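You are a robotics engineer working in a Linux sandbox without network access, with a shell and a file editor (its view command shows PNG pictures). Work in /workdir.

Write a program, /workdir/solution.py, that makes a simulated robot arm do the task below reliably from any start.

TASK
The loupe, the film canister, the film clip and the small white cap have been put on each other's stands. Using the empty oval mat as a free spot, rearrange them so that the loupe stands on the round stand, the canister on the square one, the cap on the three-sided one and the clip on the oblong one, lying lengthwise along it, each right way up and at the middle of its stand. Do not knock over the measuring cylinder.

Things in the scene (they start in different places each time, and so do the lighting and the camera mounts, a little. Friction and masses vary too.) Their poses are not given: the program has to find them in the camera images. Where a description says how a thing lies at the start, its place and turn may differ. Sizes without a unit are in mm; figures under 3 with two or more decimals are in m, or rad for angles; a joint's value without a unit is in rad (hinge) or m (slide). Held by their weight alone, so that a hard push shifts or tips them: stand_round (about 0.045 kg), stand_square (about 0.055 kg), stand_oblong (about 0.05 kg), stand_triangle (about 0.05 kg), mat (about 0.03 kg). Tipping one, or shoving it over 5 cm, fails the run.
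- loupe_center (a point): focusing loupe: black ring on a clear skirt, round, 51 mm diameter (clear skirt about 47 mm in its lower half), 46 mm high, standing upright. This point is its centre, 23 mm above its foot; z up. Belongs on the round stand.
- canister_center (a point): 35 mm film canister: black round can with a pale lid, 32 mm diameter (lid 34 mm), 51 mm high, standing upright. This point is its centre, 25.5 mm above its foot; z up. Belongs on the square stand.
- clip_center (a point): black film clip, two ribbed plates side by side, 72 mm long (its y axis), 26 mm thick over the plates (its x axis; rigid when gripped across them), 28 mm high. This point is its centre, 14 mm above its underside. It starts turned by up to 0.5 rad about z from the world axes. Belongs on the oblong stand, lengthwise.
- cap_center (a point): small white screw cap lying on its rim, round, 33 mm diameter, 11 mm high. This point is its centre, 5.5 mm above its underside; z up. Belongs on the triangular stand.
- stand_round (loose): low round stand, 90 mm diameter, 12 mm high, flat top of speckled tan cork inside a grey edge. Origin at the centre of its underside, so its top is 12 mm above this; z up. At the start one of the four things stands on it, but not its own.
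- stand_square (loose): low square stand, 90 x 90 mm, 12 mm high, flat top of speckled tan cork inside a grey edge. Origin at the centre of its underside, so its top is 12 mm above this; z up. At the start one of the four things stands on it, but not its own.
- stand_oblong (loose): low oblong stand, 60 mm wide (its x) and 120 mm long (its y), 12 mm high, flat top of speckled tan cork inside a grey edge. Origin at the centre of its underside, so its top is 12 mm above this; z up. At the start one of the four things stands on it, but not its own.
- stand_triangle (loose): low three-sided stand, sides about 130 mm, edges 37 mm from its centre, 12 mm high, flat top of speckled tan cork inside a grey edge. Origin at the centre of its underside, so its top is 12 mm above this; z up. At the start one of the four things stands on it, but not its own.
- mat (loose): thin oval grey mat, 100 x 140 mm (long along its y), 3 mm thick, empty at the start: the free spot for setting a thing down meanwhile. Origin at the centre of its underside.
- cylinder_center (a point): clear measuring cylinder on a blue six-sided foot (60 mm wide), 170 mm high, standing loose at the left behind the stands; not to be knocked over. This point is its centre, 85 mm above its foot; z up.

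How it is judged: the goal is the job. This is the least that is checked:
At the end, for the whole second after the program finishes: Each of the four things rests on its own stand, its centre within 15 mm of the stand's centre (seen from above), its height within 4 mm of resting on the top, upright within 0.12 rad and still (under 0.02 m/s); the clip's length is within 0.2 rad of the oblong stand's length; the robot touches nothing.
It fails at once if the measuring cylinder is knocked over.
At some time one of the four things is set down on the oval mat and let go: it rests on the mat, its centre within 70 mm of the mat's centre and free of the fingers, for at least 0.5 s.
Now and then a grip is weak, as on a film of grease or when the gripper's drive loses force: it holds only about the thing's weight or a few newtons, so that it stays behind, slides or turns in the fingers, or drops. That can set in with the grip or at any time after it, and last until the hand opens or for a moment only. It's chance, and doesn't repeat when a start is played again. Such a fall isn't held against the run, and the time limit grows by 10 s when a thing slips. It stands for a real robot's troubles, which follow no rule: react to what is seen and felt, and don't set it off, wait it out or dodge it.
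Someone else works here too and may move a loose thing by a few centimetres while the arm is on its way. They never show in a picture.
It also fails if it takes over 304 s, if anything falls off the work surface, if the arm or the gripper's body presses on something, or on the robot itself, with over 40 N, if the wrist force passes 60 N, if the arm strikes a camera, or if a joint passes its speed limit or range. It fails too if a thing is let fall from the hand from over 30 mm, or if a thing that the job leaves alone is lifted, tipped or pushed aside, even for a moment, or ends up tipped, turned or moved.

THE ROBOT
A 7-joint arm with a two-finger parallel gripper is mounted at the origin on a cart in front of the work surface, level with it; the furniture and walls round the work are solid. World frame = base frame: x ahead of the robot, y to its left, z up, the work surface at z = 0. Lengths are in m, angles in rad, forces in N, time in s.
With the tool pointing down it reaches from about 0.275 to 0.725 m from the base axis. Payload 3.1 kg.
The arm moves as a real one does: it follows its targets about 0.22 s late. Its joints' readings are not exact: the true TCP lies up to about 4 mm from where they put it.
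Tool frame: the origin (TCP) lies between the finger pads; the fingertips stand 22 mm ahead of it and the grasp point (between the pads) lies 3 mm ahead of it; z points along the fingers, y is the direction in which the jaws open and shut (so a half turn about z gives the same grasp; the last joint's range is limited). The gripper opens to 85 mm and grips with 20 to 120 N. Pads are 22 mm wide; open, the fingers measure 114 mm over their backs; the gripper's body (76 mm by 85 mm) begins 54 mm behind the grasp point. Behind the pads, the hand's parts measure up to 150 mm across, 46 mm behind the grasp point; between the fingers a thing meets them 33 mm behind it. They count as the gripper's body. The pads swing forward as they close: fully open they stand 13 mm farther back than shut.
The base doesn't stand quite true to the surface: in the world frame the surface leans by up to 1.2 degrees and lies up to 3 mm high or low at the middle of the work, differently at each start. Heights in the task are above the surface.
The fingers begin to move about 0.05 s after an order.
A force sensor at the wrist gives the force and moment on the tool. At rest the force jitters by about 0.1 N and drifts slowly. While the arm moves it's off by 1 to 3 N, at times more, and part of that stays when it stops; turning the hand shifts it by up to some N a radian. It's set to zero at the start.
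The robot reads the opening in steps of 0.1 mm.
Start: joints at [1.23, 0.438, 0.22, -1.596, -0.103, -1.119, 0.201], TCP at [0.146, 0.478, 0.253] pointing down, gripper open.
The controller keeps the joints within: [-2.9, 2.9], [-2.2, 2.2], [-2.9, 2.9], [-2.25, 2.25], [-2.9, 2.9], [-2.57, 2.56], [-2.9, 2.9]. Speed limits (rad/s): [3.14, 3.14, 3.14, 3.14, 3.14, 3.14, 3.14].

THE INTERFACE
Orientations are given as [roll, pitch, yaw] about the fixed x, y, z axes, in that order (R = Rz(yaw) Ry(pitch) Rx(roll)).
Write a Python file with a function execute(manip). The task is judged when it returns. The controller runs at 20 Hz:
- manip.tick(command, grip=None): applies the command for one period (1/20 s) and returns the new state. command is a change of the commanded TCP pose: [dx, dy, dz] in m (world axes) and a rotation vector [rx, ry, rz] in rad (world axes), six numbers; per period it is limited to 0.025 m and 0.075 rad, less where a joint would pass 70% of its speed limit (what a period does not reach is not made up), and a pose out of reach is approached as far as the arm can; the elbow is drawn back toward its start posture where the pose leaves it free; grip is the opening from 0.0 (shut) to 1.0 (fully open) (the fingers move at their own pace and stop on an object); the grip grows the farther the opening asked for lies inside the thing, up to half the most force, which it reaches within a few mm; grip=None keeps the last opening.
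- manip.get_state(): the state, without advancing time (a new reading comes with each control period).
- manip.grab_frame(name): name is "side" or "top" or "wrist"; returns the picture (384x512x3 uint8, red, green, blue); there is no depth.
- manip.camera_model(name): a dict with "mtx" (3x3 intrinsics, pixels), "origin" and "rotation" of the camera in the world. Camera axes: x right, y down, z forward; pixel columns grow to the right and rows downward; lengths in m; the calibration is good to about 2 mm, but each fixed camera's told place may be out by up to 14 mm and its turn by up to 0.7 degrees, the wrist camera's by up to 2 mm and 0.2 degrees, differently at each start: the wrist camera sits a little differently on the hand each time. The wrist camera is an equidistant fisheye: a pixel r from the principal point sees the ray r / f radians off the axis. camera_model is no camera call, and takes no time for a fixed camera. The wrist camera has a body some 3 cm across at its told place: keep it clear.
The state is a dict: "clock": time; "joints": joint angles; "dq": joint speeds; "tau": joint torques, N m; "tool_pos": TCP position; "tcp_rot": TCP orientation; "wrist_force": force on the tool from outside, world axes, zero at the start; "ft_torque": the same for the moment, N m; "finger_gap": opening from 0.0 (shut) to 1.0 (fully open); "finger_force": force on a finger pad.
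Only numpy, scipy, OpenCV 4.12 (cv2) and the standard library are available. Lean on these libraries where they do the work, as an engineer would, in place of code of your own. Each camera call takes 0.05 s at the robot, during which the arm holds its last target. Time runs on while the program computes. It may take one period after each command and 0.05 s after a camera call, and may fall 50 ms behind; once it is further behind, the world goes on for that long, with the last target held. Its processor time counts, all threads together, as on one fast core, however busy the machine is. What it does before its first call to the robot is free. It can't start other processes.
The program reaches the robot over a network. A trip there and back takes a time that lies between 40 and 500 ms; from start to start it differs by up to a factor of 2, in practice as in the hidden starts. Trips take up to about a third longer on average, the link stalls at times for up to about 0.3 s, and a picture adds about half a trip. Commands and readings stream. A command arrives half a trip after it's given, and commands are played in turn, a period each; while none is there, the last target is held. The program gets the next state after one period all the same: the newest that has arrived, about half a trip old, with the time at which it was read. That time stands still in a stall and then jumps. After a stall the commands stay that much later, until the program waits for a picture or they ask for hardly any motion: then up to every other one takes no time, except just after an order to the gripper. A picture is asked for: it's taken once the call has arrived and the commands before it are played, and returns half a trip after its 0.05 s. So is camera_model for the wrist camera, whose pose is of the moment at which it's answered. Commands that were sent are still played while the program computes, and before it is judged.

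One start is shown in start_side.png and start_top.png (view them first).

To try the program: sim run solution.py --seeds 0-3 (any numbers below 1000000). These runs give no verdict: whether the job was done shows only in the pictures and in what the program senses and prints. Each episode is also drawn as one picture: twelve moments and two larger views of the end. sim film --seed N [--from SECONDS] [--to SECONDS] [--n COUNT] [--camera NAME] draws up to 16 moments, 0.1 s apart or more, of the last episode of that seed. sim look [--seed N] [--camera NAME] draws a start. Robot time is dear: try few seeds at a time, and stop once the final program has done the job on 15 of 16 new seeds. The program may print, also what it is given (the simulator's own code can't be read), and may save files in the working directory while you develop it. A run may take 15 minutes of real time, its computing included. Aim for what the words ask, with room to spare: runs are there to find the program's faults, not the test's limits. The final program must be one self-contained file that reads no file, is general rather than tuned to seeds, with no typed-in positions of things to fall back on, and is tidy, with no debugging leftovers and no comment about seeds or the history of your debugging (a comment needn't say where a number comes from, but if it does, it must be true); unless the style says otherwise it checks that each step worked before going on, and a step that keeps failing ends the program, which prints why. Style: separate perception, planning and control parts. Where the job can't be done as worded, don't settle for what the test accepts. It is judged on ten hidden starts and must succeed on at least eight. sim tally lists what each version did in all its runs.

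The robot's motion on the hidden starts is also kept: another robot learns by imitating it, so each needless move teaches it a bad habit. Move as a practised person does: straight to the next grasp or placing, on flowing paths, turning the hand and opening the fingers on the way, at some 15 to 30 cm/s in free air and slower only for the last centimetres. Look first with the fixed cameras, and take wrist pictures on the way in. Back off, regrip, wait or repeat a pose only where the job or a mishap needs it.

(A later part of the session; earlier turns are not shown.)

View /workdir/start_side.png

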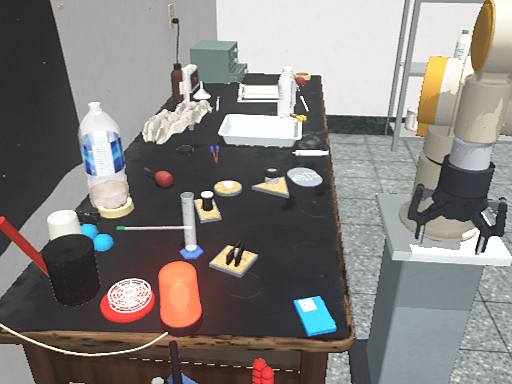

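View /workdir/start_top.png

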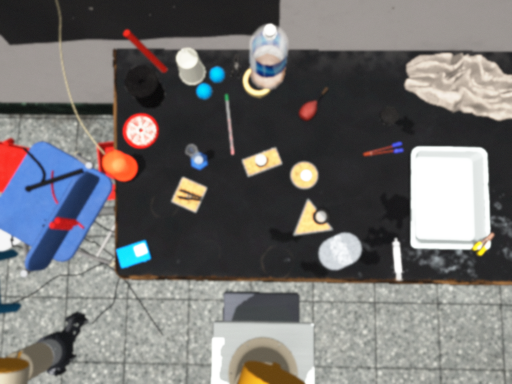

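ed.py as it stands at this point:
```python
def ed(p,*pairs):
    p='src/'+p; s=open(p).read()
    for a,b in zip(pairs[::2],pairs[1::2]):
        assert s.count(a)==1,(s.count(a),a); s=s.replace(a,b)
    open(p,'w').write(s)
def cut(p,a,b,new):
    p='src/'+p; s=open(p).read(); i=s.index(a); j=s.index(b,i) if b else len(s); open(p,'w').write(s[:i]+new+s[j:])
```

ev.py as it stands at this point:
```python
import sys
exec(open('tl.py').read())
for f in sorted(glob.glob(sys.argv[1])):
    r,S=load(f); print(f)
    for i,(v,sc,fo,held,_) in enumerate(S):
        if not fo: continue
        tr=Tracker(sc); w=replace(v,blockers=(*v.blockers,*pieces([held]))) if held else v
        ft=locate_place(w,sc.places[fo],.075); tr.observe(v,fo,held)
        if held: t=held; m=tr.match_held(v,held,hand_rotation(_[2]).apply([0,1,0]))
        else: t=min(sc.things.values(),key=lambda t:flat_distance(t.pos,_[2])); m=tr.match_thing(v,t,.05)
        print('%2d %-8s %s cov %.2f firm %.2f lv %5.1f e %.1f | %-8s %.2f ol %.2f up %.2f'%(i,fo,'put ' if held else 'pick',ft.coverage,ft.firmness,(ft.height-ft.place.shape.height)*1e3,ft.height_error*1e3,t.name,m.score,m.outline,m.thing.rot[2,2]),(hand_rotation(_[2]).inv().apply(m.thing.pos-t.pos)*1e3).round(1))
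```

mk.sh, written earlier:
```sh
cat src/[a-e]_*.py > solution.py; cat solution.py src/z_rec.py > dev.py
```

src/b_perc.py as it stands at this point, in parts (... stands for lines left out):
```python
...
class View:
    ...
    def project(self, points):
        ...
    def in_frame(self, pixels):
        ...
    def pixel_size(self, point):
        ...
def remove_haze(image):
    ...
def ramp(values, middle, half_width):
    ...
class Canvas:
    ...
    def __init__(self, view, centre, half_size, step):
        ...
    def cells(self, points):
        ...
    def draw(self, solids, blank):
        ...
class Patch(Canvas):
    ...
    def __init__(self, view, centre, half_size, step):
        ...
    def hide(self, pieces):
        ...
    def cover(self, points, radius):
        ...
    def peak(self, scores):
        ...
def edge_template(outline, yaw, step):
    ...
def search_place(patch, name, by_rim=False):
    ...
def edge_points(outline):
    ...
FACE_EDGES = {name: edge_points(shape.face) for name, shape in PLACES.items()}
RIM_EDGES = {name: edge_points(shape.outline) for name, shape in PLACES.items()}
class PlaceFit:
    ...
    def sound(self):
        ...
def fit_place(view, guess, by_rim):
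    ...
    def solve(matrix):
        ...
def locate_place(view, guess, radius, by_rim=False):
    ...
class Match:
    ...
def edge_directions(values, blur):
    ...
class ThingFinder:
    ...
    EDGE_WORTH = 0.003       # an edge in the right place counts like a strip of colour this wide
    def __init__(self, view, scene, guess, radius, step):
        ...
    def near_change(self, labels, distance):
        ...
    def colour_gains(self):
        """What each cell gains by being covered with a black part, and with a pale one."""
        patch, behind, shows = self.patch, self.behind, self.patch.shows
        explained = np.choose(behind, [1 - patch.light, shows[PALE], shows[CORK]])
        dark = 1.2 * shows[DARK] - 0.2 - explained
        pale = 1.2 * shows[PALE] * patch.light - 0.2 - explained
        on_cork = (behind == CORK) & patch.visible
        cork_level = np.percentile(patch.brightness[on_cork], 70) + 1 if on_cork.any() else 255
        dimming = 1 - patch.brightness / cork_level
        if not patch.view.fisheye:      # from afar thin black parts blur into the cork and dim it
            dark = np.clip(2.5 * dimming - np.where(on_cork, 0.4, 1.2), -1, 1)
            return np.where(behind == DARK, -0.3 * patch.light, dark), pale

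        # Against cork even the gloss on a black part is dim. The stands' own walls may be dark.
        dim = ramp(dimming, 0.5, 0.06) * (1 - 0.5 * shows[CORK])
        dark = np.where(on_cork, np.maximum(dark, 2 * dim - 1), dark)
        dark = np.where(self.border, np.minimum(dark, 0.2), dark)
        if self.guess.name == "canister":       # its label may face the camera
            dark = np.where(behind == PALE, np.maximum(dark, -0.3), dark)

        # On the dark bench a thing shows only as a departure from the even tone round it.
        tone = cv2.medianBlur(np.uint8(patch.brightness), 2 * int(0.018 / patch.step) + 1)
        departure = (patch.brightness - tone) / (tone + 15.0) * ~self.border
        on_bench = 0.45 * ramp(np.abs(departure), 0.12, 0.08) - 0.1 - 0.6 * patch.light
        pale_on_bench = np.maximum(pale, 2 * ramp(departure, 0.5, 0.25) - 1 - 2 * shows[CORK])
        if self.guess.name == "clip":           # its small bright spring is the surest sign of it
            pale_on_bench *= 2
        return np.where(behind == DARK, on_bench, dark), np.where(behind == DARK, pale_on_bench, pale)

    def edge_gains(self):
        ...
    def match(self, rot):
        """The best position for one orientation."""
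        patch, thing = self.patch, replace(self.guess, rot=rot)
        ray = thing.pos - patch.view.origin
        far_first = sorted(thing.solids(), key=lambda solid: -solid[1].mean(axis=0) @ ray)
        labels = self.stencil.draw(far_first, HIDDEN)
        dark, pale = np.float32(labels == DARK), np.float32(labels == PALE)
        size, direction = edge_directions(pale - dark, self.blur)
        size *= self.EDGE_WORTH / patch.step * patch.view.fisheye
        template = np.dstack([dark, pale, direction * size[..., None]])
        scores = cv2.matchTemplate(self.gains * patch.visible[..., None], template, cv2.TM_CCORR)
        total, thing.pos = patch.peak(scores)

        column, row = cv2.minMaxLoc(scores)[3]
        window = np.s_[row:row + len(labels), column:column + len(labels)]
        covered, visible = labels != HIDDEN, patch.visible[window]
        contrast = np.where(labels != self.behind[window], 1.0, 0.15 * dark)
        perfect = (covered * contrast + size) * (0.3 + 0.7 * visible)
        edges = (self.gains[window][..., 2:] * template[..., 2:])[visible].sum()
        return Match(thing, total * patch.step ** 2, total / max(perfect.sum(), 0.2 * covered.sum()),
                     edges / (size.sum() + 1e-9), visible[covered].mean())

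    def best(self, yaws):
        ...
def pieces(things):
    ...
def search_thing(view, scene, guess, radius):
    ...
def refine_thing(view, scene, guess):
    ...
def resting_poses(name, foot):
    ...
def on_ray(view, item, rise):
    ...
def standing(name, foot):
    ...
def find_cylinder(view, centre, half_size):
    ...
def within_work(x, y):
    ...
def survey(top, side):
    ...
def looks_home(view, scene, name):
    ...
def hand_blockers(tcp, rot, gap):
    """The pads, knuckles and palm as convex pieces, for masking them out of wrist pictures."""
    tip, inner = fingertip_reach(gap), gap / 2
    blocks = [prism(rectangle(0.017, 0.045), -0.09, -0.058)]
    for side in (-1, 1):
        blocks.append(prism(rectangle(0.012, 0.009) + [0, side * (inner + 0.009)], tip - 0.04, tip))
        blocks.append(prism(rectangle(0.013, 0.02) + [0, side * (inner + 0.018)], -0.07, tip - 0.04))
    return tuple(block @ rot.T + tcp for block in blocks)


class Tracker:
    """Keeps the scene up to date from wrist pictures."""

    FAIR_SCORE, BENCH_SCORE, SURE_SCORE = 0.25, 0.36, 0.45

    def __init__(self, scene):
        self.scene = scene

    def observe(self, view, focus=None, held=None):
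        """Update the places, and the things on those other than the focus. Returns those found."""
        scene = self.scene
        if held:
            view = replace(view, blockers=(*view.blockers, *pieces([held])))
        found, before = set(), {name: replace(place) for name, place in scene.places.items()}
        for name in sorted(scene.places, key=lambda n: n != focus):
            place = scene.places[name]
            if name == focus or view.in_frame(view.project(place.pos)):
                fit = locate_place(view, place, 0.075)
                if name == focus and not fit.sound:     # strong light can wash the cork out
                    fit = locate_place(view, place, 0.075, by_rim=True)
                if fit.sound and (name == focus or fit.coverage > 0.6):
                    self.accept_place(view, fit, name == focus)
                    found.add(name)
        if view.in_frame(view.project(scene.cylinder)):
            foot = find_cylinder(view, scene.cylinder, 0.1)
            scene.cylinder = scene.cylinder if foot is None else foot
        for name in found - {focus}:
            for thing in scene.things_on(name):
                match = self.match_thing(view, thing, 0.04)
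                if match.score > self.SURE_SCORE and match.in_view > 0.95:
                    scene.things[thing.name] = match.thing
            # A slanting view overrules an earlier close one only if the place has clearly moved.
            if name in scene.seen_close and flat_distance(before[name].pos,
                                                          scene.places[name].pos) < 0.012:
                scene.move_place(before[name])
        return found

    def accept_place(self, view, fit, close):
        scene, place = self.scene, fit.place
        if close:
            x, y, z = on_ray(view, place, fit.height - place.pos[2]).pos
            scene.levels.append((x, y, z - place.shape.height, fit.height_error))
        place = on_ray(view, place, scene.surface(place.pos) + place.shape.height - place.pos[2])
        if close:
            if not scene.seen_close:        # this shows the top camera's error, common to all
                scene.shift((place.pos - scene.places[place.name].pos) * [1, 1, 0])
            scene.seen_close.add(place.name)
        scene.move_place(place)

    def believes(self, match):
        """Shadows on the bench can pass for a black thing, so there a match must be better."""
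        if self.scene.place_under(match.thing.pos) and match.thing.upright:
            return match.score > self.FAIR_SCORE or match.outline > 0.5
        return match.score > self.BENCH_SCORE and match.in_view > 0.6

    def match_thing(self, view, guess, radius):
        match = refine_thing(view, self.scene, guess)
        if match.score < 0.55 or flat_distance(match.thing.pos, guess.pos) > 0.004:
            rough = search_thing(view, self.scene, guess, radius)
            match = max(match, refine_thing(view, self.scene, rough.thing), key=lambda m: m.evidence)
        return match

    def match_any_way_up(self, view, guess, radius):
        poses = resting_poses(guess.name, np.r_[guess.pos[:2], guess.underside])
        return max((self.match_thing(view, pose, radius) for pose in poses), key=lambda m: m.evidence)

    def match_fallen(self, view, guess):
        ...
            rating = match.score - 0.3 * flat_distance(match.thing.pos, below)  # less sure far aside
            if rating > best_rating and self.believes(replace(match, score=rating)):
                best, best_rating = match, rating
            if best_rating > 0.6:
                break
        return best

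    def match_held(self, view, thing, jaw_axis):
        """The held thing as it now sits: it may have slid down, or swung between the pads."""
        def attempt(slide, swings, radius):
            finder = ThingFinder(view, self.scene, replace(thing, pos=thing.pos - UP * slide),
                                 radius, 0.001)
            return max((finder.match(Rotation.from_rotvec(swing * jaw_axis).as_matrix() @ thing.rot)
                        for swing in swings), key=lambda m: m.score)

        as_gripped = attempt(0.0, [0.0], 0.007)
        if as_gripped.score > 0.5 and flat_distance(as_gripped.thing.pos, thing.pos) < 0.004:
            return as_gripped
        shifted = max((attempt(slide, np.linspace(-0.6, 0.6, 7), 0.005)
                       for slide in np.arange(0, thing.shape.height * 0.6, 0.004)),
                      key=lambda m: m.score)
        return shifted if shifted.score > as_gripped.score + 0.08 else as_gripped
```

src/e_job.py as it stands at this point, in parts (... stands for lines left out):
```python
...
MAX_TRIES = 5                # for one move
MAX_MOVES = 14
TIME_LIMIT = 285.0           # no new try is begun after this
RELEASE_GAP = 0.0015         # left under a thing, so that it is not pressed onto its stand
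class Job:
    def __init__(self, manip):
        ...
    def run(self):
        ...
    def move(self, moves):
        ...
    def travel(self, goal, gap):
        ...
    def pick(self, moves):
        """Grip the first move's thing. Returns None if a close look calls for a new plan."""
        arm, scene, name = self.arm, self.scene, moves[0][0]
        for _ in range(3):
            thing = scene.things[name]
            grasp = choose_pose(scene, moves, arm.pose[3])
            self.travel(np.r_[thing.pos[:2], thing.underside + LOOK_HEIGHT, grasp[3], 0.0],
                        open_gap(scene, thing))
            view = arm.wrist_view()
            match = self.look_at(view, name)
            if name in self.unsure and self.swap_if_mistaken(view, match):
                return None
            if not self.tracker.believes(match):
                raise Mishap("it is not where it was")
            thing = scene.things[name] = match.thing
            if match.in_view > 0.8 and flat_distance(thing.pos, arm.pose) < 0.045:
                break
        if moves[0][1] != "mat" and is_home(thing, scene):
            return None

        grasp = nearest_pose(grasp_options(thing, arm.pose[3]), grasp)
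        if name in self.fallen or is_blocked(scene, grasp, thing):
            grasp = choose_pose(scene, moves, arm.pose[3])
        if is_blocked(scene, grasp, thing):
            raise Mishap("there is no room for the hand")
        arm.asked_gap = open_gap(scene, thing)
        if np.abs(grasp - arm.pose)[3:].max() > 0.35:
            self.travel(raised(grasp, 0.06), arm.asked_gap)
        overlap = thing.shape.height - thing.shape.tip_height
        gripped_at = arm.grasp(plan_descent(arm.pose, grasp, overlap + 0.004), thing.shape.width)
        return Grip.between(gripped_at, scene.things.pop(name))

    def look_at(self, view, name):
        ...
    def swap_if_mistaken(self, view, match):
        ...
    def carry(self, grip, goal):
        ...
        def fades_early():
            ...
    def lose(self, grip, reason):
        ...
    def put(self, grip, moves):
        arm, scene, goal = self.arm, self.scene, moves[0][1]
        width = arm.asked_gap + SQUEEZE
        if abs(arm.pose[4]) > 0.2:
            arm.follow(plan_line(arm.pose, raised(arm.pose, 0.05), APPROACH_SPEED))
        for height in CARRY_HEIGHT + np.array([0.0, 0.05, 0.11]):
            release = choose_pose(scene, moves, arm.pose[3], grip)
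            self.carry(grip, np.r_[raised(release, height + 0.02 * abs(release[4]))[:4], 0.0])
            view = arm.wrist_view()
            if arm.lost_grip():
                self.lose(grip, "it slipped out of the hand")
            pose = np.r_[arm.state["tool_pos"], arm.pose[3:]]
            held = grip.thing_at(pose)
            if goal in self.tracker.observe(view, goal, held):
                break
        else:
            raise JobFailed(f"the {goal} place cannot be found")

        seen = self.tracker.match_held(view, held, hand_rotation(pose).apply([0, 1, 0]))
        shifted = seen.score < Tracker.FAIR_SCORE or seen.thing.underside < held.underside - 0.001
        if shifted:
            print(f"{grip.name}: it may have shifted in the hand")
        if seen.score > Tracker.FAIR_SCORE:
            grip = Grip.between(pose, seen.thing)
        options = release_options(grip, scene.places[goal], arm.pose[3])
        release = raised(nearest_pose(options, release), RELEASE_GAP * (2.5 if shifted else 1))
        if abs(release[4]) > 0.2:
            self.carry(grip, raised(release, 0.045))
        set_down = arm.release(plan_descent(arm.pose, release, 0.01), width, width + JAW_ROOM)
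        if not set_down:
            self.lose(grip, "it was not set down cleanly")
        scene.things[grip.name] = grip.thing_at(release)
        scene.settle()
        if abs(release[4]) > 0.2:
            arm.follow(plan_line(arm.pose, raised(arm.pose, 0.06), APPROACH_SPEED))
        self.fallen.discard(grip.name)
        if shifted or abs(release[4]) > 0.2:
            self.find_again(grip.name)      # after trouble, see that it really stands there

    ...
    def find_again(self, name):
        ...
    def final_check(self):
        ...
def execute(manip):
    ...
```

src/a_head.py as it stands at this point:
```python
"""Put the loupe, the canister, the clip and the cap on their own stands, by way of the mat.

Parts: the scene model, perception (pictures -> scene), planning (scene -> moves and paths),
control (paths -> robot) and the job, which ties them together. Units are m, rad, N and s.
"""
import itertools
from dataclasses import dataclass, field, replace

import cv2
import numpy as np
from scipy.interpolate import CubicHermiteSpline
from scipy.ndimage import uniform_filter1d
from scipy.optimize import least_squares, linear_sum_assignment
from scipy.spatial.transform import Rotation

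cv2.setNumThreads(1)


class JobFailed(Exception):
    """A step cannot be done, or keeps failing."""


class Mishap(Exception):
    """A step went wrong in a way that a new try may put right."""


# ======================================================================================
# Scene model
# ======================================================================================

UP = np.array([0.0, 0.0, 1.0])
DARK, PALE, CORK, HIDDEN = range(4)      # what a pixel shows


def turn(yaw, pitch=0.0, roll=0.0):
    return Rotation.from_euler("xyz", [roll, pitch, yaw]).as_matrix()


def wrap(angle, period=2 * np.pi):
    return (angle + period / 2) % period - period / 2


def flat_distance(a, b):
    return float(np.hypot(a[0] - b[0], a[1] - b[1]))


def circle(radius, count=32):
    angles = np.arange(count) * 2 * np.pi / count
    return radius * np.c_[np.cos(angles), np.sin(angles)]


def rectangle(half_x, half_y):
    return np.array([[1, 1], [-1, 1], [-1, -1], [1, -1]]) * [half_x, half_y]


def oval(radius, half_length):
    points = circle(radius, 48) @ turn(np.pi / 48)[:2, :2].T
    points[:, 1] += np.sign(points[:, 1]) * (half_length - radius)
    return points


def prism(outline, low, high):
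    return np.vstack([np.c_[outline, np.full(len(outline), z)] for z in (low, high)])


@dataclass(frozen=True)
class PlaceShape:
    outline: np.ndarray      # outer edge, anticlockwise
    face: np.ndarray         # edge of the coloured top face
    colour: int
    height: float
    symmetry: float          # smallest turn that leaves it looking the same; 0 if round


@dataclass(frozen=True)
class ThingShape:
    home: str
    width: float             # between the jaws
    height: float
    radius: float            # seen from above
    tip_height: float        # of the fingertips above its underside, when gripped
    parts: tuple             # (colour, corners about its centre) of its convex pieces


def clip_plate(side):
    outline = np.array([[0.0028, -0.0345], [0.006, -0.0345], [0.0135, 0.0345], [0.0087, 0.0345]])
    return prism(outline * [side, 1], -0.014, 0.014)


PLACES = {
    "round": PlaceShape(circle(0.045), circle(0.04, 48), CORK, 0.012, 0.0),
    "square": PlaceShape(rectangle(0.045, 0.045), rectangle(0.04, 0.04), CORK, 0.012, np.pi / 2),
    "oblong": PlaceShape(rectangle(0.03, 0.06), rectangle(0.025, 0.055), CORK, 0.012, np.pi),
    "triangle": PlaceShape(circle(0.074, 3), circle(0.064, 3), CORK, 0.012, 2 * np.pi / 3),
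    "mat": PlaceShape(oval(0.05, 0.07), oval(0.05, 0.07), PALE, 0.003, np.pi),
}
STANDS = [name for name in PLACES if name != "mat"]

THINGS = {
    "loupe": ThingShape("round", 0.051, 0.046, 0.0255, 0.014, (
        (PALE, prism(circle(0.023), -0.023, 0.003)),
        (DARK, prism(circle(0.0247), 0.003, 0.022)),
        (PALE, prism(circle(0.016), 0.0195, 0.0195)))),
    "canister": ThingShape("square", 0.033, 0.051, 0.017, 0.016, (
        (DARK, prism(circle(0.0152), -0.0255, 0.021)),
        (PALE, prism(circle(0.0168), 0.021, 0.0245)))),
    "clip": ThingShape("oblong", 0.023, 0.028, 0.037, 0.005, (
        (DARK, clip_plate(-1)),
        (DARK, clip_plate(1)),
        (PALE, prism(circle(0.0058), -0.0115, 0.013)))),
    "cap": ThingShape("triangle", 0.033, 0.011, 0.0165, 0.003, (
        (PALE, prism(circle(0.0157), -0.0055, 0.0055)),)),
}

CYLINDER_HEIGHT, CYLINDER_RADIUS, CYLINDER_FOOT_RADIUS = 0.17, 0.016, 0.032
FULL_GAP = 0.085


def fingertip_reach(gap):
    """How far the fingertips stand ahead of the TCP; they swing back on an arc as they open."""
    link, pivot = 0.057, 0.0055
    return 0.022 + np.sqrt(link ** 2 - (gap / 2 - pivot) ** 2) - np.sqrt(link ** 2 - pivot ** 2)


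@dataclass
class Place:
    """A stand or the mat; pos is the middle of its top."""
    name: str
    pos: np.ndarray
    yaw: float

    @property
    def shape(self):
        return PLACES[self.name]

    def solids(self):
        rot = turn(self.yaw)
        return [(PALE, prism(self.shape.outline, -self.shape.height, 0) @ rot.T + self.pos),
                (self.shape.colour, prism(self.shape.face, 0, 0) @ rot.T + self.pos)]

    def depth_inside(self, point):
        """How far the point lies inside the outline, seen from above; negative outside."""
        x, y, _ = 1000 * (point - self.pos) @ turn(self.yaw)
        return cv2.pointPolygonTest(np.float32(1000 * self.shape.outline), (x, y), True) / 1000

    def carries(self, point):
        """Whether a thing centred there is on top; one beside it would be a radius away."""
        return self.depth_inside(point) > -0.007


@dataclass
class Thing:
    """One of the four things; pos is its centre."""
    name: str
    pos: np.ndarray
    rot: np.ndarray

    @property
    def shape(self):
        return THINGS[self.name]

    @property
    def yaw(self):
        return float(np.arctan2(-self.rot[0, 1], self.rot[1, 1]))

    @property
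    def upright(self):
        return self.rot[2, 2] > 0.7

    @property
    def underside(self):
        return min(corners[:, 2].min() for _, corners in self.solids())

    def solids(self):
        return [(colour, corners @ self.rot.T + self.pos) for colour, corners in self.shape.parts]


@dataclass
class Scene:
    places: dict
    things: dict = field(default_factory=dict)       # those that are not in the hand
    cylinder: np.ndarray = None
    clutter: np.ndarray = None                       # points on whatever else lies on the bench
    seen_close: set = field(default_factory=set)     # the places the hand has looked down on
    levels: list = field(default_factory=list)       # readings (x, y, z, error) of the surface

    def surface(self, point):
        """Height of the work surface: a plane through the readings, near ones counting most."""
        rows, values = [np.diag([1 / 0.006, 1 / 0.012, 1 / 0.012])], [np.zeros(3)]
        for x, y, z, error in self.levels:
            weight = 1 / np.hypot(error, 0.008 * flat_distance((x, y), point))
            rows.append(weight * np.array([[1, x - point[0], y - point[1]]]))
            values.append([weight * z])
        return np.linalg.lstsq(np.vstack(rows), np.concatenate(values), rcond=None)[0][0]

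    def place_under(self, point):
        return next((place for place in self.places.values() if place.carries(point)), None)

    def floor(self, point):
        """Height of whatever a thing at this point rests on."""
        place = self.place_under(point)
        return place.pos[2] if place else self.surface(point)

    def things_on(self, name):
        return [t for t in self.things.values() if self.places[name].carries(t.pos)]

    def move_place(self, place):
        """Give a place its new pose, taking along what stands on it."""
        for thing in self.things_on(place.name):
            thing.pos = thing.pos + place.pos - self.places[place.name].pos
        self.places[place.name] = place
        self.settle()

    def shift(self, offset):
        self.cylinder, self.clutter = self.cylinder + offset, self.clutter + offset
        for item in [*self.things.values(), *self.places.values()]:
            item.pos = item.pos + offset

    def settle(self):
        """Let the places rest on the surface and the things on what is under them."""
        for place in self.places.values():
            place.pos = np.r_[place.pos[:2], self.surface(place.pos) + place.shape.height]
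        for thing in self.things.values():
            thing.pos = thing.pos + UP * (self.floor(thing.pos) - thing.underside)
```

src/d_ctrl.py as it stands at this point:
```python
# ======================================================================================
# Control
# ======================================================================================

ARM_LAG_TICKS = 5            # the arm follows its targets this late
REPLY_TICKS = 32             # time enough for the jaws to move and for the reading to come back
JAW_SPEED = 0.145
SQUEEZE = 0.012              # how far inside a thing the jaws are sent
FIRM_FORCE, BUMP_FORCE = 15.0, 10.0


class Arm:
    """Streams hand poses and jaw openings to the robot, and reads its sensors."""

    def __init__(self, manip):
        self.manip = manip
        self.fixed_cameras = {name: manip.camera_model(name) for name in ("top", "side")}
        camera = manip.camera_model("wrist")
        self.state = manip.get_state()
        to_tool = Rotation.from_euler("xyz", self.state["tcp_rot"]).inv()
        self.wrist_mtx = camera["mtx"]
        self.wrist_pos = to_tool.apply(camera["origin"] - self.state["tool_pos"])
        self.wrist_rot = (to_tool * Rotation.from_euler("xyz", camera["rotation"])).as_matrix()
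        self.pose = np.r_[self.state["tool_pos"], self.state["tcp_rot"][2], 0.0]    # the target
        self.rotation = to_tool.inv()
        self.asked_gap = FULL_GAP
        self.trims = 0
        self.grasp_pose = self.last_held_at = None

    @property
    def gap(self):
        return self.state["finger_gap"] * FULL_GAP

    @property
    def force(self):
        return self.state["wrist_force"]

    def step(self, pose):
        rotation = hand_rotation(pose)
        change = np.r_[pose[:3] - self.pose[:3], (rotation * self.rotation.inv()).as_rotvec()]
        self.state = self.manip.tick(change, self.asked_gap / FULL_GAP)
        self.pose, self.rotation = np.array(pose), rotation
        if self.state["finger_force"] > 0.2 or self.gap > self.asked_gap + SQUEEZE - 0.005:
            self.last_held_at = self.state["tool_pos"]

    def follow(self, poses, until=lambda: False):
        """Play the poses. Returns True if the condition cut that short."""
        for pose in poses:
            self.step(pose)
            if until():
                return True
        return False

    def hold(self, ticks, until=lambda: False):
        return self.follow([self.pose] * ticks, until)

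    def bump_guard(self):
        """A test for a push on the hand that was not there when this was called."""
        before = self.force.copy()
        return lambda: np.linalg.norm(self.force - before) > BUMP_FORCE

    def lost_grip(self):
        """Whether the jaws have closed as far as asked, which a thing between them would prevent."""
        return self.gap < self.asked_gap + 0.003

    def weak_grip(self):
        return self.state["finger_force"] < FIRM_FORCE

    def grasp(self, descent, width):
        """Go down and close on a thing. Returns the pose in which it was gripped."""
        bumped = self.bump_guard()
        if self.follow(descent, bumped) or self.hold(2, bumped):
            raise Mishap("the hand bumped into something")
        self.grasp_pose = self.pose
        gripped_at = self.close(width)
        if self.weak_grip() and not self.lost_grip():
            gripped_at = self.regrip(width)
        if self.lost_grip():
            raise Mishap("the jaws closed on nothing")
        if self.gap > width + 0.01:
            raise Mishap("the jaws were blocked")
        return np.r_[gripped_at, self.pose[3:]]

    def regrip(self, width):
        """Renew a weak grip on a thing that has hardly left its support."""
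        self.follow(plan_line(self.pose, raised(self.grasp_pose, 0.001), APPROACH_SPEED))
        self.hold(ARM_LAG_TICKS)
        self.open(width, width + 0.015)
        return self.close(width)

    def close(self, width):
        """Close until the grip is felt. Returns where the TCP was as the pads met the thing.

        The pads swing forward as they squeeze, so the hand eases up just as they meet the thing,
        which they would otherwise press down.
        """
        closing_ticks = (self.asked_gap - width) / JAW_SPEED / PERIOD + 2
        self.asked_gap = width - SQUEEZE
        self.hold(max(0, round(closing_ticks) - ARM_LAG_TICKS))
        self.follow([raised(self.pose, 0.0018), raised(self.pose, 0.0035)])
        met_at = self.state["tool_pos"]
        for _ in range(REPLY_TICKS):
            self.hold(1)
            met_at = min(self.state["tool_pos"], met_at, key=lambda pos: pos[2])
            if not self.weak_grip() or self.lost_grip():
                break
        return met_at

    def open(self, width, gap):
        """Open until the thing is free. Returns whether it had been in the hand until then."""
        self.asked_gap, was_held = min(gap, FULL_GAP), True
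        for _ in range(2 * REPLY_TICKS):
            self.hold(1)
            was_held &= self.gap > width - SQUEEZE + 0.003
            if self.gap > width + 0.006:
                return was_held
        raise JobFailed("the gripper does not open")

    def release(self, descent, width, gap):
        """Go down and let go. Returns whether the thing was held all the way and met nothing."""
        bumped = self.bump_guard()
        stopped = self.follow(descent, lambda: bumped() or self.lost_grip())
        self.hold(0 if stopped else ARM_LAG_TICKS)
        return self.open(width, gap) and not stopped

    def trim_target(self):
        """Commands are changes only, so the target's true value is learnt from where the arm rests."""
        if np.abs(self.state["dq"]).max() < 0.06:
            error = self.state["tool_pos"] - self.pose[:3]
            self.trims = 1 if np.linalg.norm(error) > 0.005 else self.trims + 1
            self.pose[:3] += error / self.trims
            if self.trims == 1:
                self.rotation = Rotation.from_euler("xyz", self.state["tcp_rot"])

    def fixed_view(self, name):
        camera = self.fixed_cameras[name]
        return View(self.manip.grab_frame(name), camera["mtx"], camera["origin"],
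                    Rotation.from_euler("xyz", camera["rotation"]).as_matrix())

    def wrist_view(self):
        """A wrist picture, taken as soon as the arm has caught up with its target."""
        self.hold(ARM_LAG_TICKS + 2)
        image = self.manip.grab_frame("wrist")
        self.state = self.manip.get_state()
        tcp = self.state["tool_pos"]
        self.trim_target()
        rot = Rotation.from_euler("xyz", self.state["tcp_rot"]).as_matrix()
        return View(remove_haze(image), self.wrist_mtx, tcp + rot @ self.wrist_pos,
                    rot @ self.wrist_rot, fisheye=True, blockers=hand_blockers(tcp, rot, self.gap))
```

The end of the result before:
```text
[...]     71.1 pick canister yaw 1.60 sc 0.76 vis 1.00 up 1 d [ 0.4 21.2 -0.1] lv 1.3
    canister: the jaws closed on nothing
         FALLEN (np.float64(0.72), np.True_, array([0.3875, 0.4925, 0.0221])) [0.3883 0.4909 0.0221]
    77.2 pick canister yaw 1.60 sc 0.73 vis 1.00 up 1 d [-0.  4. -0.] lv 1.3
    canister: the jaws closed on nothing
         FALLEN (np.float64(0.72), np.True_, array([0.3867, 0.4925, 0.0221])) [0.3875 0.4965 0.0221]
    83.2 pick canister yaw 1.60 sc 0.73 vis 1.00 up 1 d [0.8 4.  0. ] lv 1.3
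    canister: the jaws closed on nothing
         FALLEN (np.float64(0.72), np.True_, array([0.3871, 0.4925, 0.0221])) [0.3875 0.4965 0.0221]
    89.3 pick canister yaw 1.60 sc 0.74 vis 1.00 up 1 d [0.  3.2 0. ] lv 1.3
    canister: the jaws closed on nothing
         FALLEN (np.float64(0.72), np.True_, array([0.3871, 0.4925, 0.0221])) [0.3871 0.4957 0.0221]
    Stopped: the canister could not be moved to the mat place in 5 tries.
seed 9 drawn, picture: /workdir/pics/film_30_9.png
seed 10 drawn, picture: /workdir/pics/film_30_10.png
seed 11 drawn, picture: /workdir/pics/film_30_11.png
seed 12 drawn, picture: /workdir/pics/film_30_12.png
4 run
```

```bash
cd /workdir; mkdir d/e; mv d/run_* d/e; python3 - <<'E'
exec(open('tl.py').read())
ims=[]
for sd,f,I in((10,'4216563',(5,6)),(11,'3750458',(1,3)),(12,'3710750',(11,12))):
    S=load(f'd/e/run_{f}.pkl')[1]
    ims+=[cv2.resize(np.uint8(255*(S[i][0].image/255)**.8),(600,450)) for i in I]+[cv2.imread(f'pics/film_30_{sd}.png')[-450:,600:,::-1]]
sheet(ims,3)
E
```

View /workdir/d/m.png

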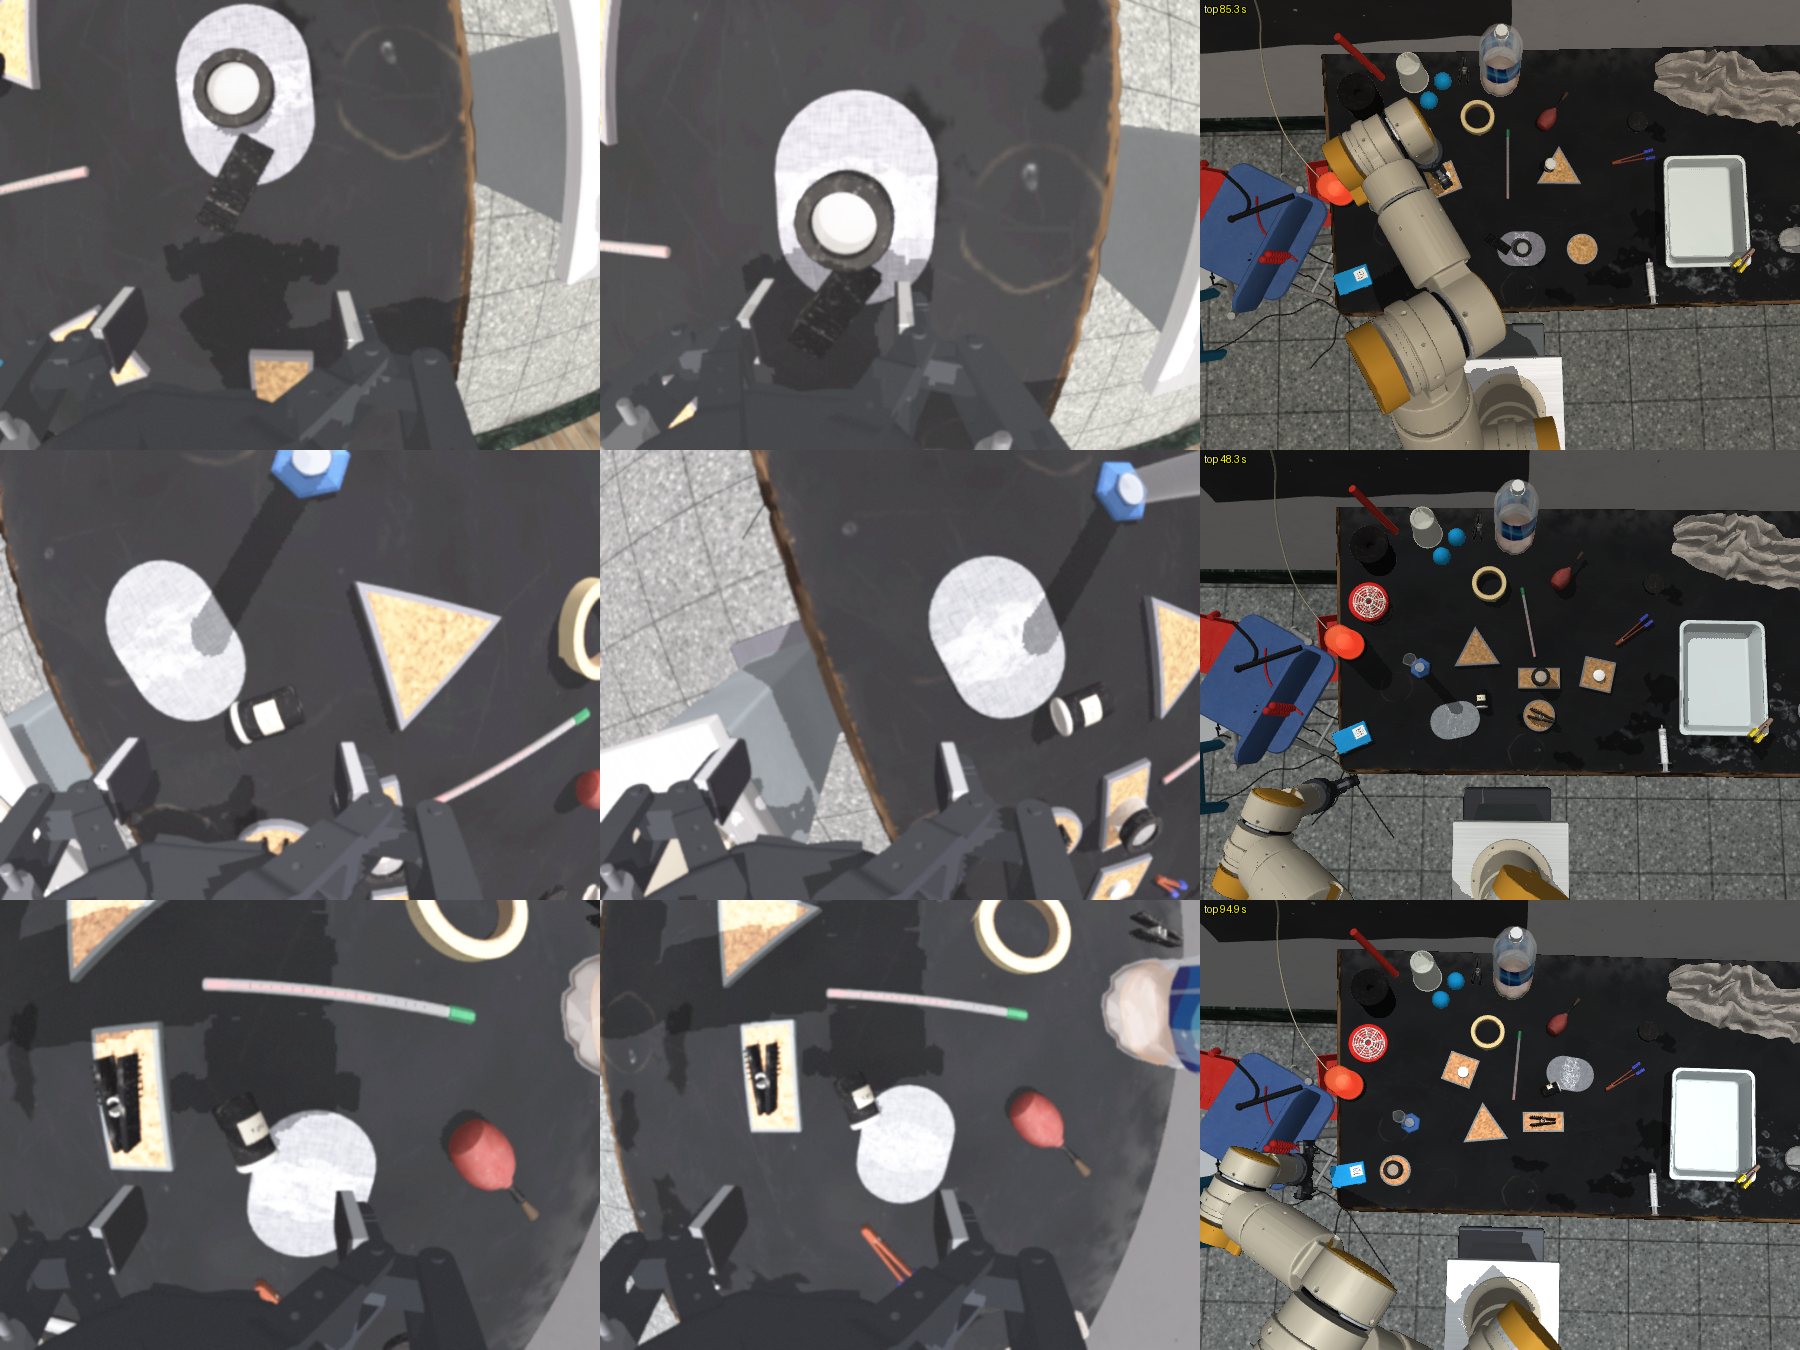

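```bash
cd /workdir; python3 - <<'E'
from ed import *
ed('b_perc.py','''        if self.guess.name == "canister":       # its label may face the camera
            dark = np.where(behind == PALE, np.maximum(dark, -0.3), dark)
''','','''        if self.guess.name == "clip":           # its small''','''        if self.guess.name == "canister":       # its pale label may face the camera
            dark = np.where(behind == PALE, np.maximum(dark, -0.3), dark)
            on_bench += 0.5 * patch.light
        if self.guess.name == "clip":           # its small''','''        contrast = np.where(labels != self.behind[window], 1.0, 0.15 * dark)
''','''        faint = (labels == self.behind[window]) | (labels == DARK) & self.border[window]
        contrast = np.where(faint, 0.15 * dark, 1.0)
''')
cut('b_perc.py','    def believes','    def match_thing','''    def believes(self, match):
        """Shadows and clutter can pass for a thing, so off the places a match must be better."""
        pos = match.thing.pos
        if match.in_view < 0.6:
            return False
        if self.scene.place_under(pos) and match.thing.upright:
            return match.score > self.FAIR_SCORE or match.outline > 0.5
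        on_clutter = (np.linalg.norm(self.scene.clutter[:, :2] - pos[:2], axis=1) < 0.015).sum() > 5
        return (match.score > self.BENCH_SCORE and match.outline > 0.25
                and within_work(*pos[:2]) and not on_clutter)

''')
ed('b_perc.py','0.25, 0.36, 0.45','0.3, 0.36, 0.45')
ed('e_job.py','''            if not self.tracker.believes(match):
''','''            half_hidden = match.in_view < 0.8 and match.score > Tracker.FAIR_SCORE
            if not (half_hidden or self.tracker.believes(match)):
''','''            if match.in_view > 0.8 and flat_distance(thing.pos, arm.pose) < 0.045:
                break
''','''            if not half_hidden and flat_distance(thing.pos, arm.pose) < 0.045:
                break
        else:
            raise Mishap("there is no clear view of it")
''')
exec(open('tl.py').read())
ims=[]
for f,n,T,I in (('e/run_3750458','canister',(.465,.1),range(1,5)),('e/run_3710750','canister',(.62,-.1),range(11,16)),('e/run_4216563','clip',(.47,.02),range(5,9))):
    S=load('d/'+f+'.pkl')[1]
    for i in I:
        v,sc,fo,_,_=S[i]; sc.things.pop(n,0); tr=Tracker(sc); tr.observe(v); g=standing(n,np.array([*T,0])); m=tr.match_fallen(v,g); a=tr.match_any_way_up(v,g,.03); print(f,i,m and (m.score,m.outline,m.thing.pos,m.thing.upright),'| %.2f %.2f'%(a.score,a.outline),a.thing.upright)
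        if i<I[0]+2: ims.append(ov(v,[a.thing],1))
r,S=load('d/e/run_4108204.pkl'); v,sc,fo,held,_=S[-3]; tr=Tracker(sc); tr.observe(v,fo,held); m=tr.match_held(v,held,hand_rotation(_[2]).apply([0,1,0])); print(m.score,m.thing.pos-held.pos,_[3]['finger_force'])
ims+=[cv2.resize(crop(v,[t]),(512,384)) for t in (held,m.thing)]
sheet(ims)
E
OMP_NUM_THREADS=1 python3 ev.py 'd/b/run*' > d/ev.txt;  awk '$14<0.52 || $5<0.4 || $18<1' d/ev.txt
```

View /workdir/d/m.png

```text
e/run_3750458 1 (np.float64(0.6483884872653594), np.float32(0.47312018), array([0.4862, 0.0808, 0.0136]), np.False_) | 0.65 0.49 False
e/run_3750458 2 (np.float64(0.7454505824439799), np.float32(0.5469288), array([0.4843, 0.0779, 0.0136]), np.False_) | 0.75 0.55 False
e/run_3750458 3 (np.float64(0.770672948196003), np.float32(0.52958786), array([0.485 , 0.0779, 0.0136]), np.False_) | 0.77 0.52 False
e/run_3750458 4 (np.float64(0.7896443501426663), np.float32(0.56317586), array([0.4863, 0.0775, 0.0136]), np.False_) | 0.79 0.56 False
e/run_3710750 11 (np.float64(0.4614702640338382), np.float32(0.42972207), array([ 0.6376, -0.1214,  0.0214]), np.False_) | 0.45 0.42 False
e/run_3710750 12 (np.float64(0.4168924867018603), np.float32(0.37346652), array([ 0.6356, -0.1219,  0.0214]), np.False_) | 0.41 0.36 False
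e/run_3710750 13 (np.float64(0.7054939361299103), np.float32(0.27284583), array([0.5775, 0.4993, 0.0234]), np.True_) | 0.00 0.00 True
e/run_3710750 14 None | 0.00 0.00 True
e/run_3710750 15 None | 0.00 0.00 True
e/run_4216563 5 None | 0.24 0.06 True
e/run_4216563 6 None | 0.12 0.04 True
e/run_4216563 7 None | 0.11 0.05 True
e/run_4216563 8 None | 0.14 0.01 True
0.5387339401415442 [-0.003 -0.005 -0.012] 58.38555274618557
d/b/run_3881023.pkl
d/b/run_3897440.pkl
 1 mat      put  cov 0.64 firm 0.16 lv  -5.2 e 0.7 | clip     0.38 ol 0.35 up 1.00 [1.1 0.8 0. ]
 5 oblong   put  cov 0.42 firm 0.15 lv   0.6 e 1.6 | clip     0.50 ol 0.31 up 1.00 [1.2 0.8 0. ]
d/b/run_3948448.pkl
d/b/run_3967593.pkl
 1 mat      put  cov 0.69 firm 0.17 lv   1.0 e 0.6 | clip     0.50 ol 0.33 up 1.00 [1. 1. 0.]
d/b/run_3976989.pkl
d/b/run_4108204.pkl
 1 mat      put  cov 0.64 firm 0.17 lv  -2.3 e 0.7 | clip     0.35 ol 0.30 up 1.00 [0. 0. 0.]
 8 mat      pick cov 0.86 firm 0.25 lv  -2.6 e 0.6 | clip     0.42 ol 0.67 up 1.00 [0.7 0.9 0. ]
13 mat      pick cov 0.86 firm 0.25 lv  -2.3 e 0.6 | clip     0.47 ol 0.73 up 1.00 [0.9 2.2 0. ]
23 mat      pick cov 0.89 firm 0.27 lv  -2.4 e 0.6 | clip     0.45 ol 0.73 up 1.00 [2.9 2.4 0. ]
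28 mat      pick cov 0.86 firm 0.25 lv  -2.4 e 0.6 | clip     0.48 ol 0.73 up 1.00 [2.8 2.5 0. ]
d/b/run_4136232.pkl
d/b/run_4284358.pkl
 7 mat      put  cov 0.58 firm 0.25 lv  -0.9 e 0.7 | clip     0.45 ol 0.32 up 1.00 [ 1.4 -0.2 -0. ]
d/b/run_4313203.pkl
 7 oblong   put  cov 0.35 firm 0.10 lv  -2.1 e 1.9 | clip     0.59 ol 0.32 up 1.00 [-0.7 -1.2 -0. ]
```

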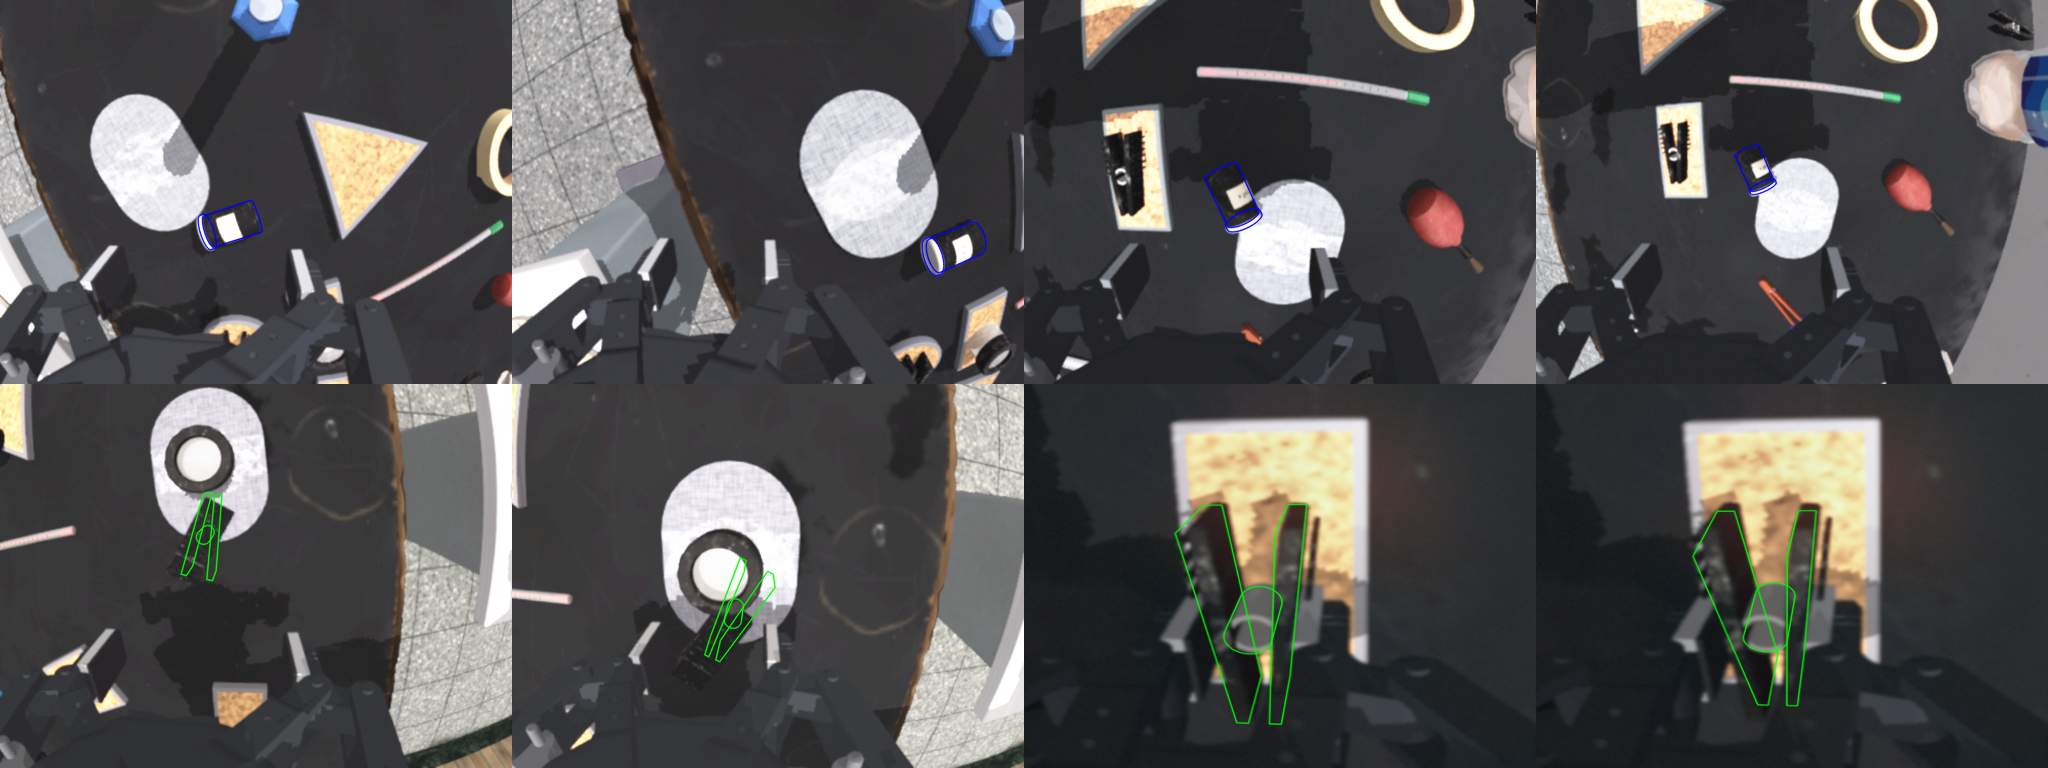

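```bash
cd /workdir; python3 - <<'E'
from ed import *
ed('b_perc.py','< 0.015).sum() > 5','< 0.015).sum() > 2','def match_held(self, view, thing, jaw_axis):','def match_held(self, view, thing, jaw_axis, felt_weak):',
'''        if as_gripped.score > 0.5 and flat_distance(as_gripped.thing.pos, thing.pos) < 0.004:
''','''        in_place = flat_distance(as_gripped.thing.pos, thing.pos) < 0.004
        if as_gripped.score > 0.5 and in_place and not felt_weak:
''','''        return shifted if shifted.score > as_gripped.score + 0.08 else as_gripped''','''        margin = 0.06 if felt_weak or not in_place else 0.2
        return shifted if shifted.score > as_gripped.score + margin else as_gripped''',
'''        if close:
            if not scene.seen_close:        # this shows the top camera's error, common to all
                scene.shift((place.pos - scene.places[place.name].pos) * [1, 1, 0])
            scene.seen_close.add(place.name)
        scene.move_place(place)
''','''        scene.move_place(place)

    def correct_top_camera(self, before, found, focus):
        """The first close look shows the top camera's error; take it out of all that was not seen."""
        scene = self.scene
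        error = np.median([scene.places[name].pos - before[name].pos
                           for name in found - {focus} or found], axis=0) * [1, 1, 0]
        scene.cylinder, scene.clutter = scene.cylinder + error, scene.clutter + error
        for name in set(scene.places) - found:
            scene.move_place(replace(before[name], pos=before[name].pos + error))
''','''                    found.add(name)
''','''                    found.add(name)
        if focus in found:
            if not scene.seen_close:
                self.correct_top_camera(before, found, focus)
            scene.seen_close.add(focus)
''')
cut('a_head.py','    def shift(','    def settle','')
ed('d_ctrl.py','''        if self.state["finger_force"] > 0.2''','''        self.felt_weak |= self.weak_grip()
        if self.state["finger_force"] > 0.2''','''        self.trims = 0
''','''        self.trims = 0
        self.felt_weak = False       # at any time since the jaws last closed
''','''                break
        return met_at''','''                break
        self.felt_weak = False
        return met_at''')
ed('e_job.py','''hand_rotation(pose).apply([0, 1, 0]))
''','''hand_rotation(pose).apply([0, 1, 0]),
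                                       arm.felt_weak or arm.weak_grip())
''')
E
sh mk.sh; cat > flt.sh <<'E'
awk '/ pick /{if($7>0.5 && $0 !~ /[0-9][0-9]\.[0-9 ].*\]/ ) next; s=$0; sub(/.*d \[/,"",s); sub(/\].*/,"",s); split(s,a," "); if($7>0.5 && a[1]^2+a[2]^2<200) next} /held sc/{if($3>0.45 && $5==1) next} /looks.*(True|None)|printed:|drawn/{next} {print}'
E
sim run dev.py --seeds 13-20 | tee d/log1.txt | sh flt.sh;  sim run dev.py --seeds 25 | sh flt.sh
```

```text
seed 13: ran (60.5 s, 1.39 s of it while the program computed)
  peaks (forces smoothed over 0.04 s; joint_speed as a share of its limit): {'wrist_N': 25.78, 'joint_speed': 0.36}
    d/run_4290565.pkl
    7.7 pick canister yaw -0.30 sc 0.86 vis 1.00 up 1 d [-20.9  -9.6  -4. ] lv -4.0
         MOVED round [  9.  14. -11.]
    18.7 pick clip yaw -1.57 sc 0.65 vis 1.00 up 1 d [ 10.6  12.  -10.8] lv -14.3
    final {'clip': 0.0, 'loupe': 0.0, 'cap': 0.0, 'canister': 0.0} clip 0.00
    Done: each thing is on its own stand.
seed 14: ran (57.29 s, 2.02 s of it while the program computed)
  peaks (forces smoothed over 0.04 s; joint_speed as a share of its limit): {'wrist_N': 11.39, 'joint_speed': 0.25}
    d/run_3750359.pkl
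    loupe: it may have shifted in the hand
         FALLEN (np.float64(0.73), np.True_, array([ 0.4822, -0.2527,  0.0338])) [ 0.4797 -0.2476  0.0338]
         release ok 1 grip 10.5 N press 0.7
    final {'clip': 0.0, 'loupe': 5.7, 'cap': 0.0, 'canister': 0.0} clip 0.00
    Done: each thing is on its own stand.
seed 15: ran (66.02 s, 2.5 s of it while the program computed)
  peaks (forces smoothed over 0.04 s; joint_speed as a share of its limit): {'wrist_N': 13.22, 'joint_speed': 0.32}
    d/run_3921651.pkl
    canister: it may have shifted in the hand
         FALLEN (np.float64(0.63), np.True_, array([0.4572, 0.0576, 0.0266])) [0.4614 0.0559 0.0266]
    18.8 pick clip yaw 1.31 sc 0.27 vis 1.00 up 1 d [ 2.9  1.  -1.9] lv -6.0
    final {'clip': 0.0, 'canister': 0.0, 'cap': 3.6, 'loupe': 0.0} clip -0.00
    Done: each thing is on its own stand.
seed 16: ran (61.26 s, 1.75 s of it while the program computed)
  peaks (forces smoothed over 0.04 s; joint_speed as a share of its limit): {'wrist_N': 32.16, 'joint_speed': 0.32}
    d/run_3851392.pkl
         release ok 1 grip 59.0 N press 30.8
    final {'clip': 1.1, 'canister': 0.0, 'cap': 0.0, 'loupe': 0.0} clip 0.00
    Done: each thing is on its own stand.
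seed 17: ran (54.3 s, 1.74 s of it while the program computed)
  peaks (forces smoothed over 0.04 s; joint_speed as a share of its limit): {'wrist_N': 15.99, 'joint_speed': 0.28}
    d/run_3991809.pkl
    6.7 pick loupe yaw 1.27 sc 0.57 vis 1.00 up 1 d [13.5 -9.3 -3.8] lv -3.9
         release ok 1 grip 62.4 N press 12.1
         release ok 1 grip 8.9 N press 0.8
         looks canister top False
    final {'clip': 0.0, 'canister': 0.0, 'cap': 0.0, 'loupe': 0.0} clip -0.00
    Done: each thing is on its own stand.
seed 18: ran (58.23 s, 1.44 s of it while the program computed)
  peaks (forces smoothed over 0.04 s; joint_speed as a share of its limit): {'wrist_N': 15.47, 'joint_speed': 0.26}
    d/run_3626795.pkl
    6.1 pick canister yaw -0.12 sc 0.82 vis 1.00 up 1 d [ -7.9 -13.   -0.8] lv -0.9
    final {'cap': 0.0, 'loupe': 0.0, 'clip': 0.0, 'canister': 0.0} clip 0.00
    Done: each thing is on its own stand.
seed 19: ran (42.75 s, 7.06 s of it while the program computed)
  peaks (forces smoothed over 0.04 s; joint_speed as a share of its limit): {'wrist_N': 12.51, 'joint_speed': 0.31}
    d/run_3822815.pkl
    6.4 pick canister yaw 1.27 sc 0.65 vis 1.00 up 1 d [-13.5 -17.7   0.4] lv 0.4
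    16.2 pick clip yaw 1.23 sc 0.04 vis 1.00 up 1 d [ 2.9  1.7 -3.5] lv -4.3
    clip: it is not where it was
         FALLEN (np.float64(0.59), np.True_, array([ 0.6919, -0.1502,  0.0221])) [ 0.6925 -0.1505  0.0221]
    21.7 pick clip yaw 1.23 sc 0.12 vis 1.00 up 1 d [-26.9 -32.5   0.2] lv -3.5
    clip: it is not where it was
         FALLEN (np.float64(0.58), np.True_, array([ 0.6921, -0.1498,  0.0223])) [ 0.6918 -0.1494  0.0223]
    27.1 pick clip yaw 1.23 sc 0.13 vis 1.00 up 1 d [-26.2 -31.7  -0.5] lv -5.7
    clip: it is not where it was
         FALLEN (np.float64(0.58), np.True_, array([ 0.6921, -0.1501,  0.0217])) [ 0.6923 -0.1491  0.0217]
    32.4 pick clip yaw 1.23 sc 0.13 vis 1.00 up 1 d [-26.5 -32.2   0.2] lv -3.5
    clip: it is not where it was
         FALLEN (np.float64(0.59), np.True_, array([ 0.6922, -0.1499,  0.0219])) [ 0.6919 -0.1507  0.0219]
    37.7 pick clip yaw 1.23 sc 0.13 vis 1.00 up 1 d [-27.5 -32.5   0.2] lv -3.2
    clip: it is not where it was
         FALLEN (np.float64(0.59), np.True_, array([ 0.6922, -0.1503,  0.022 ])) [ 0.692 -0.15   0.022]
    Stopped: the clip could not be moved to the oblong place in 5 tries.
seed 20: ran (60.69 s, 2.35 s of it while the program computed)
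  peaks (forces smoothed over 0.04 s; joint_speed as a share of its limit): {'wrist_N': 18.14, 'joint_speed': 0.25}
    d/run_4026743.pkl
    loupe: the grip feels weak
         held sc 0.43 up 1.00 d [1. 2. 0.] lv 4.4
    50.7 pick clip yaw 1.13 sc 0.45 vis 1.00 up 1 d [0.9 0.2 0. ] lv 4.5
    final {'cap': 0.0, 'loupe': 0.0, 'canister': 0.0, 'clip': 0.0} clip -0.00
    Done: each thing is on its own stand.
8 run
seed 25: ran (59.43 s, 1.97 s of it while the program computed)
  peaks (forces smoothed over 0.04 s; joint_speed as a share of its limit): {'wrist_N': 11.4, 'joint_speed': 0.37}
    d/run_4136415.pkl
         held sc 0.45 up 1.00 d [-1.  2.  0.] lv 1.9
    final {'loupe': 4.0, 'cap': 2.5, 'canister': 0.0, 'clip': 0.0} clip 0.00
    Done: each thing is on its own stand.
1 run
```

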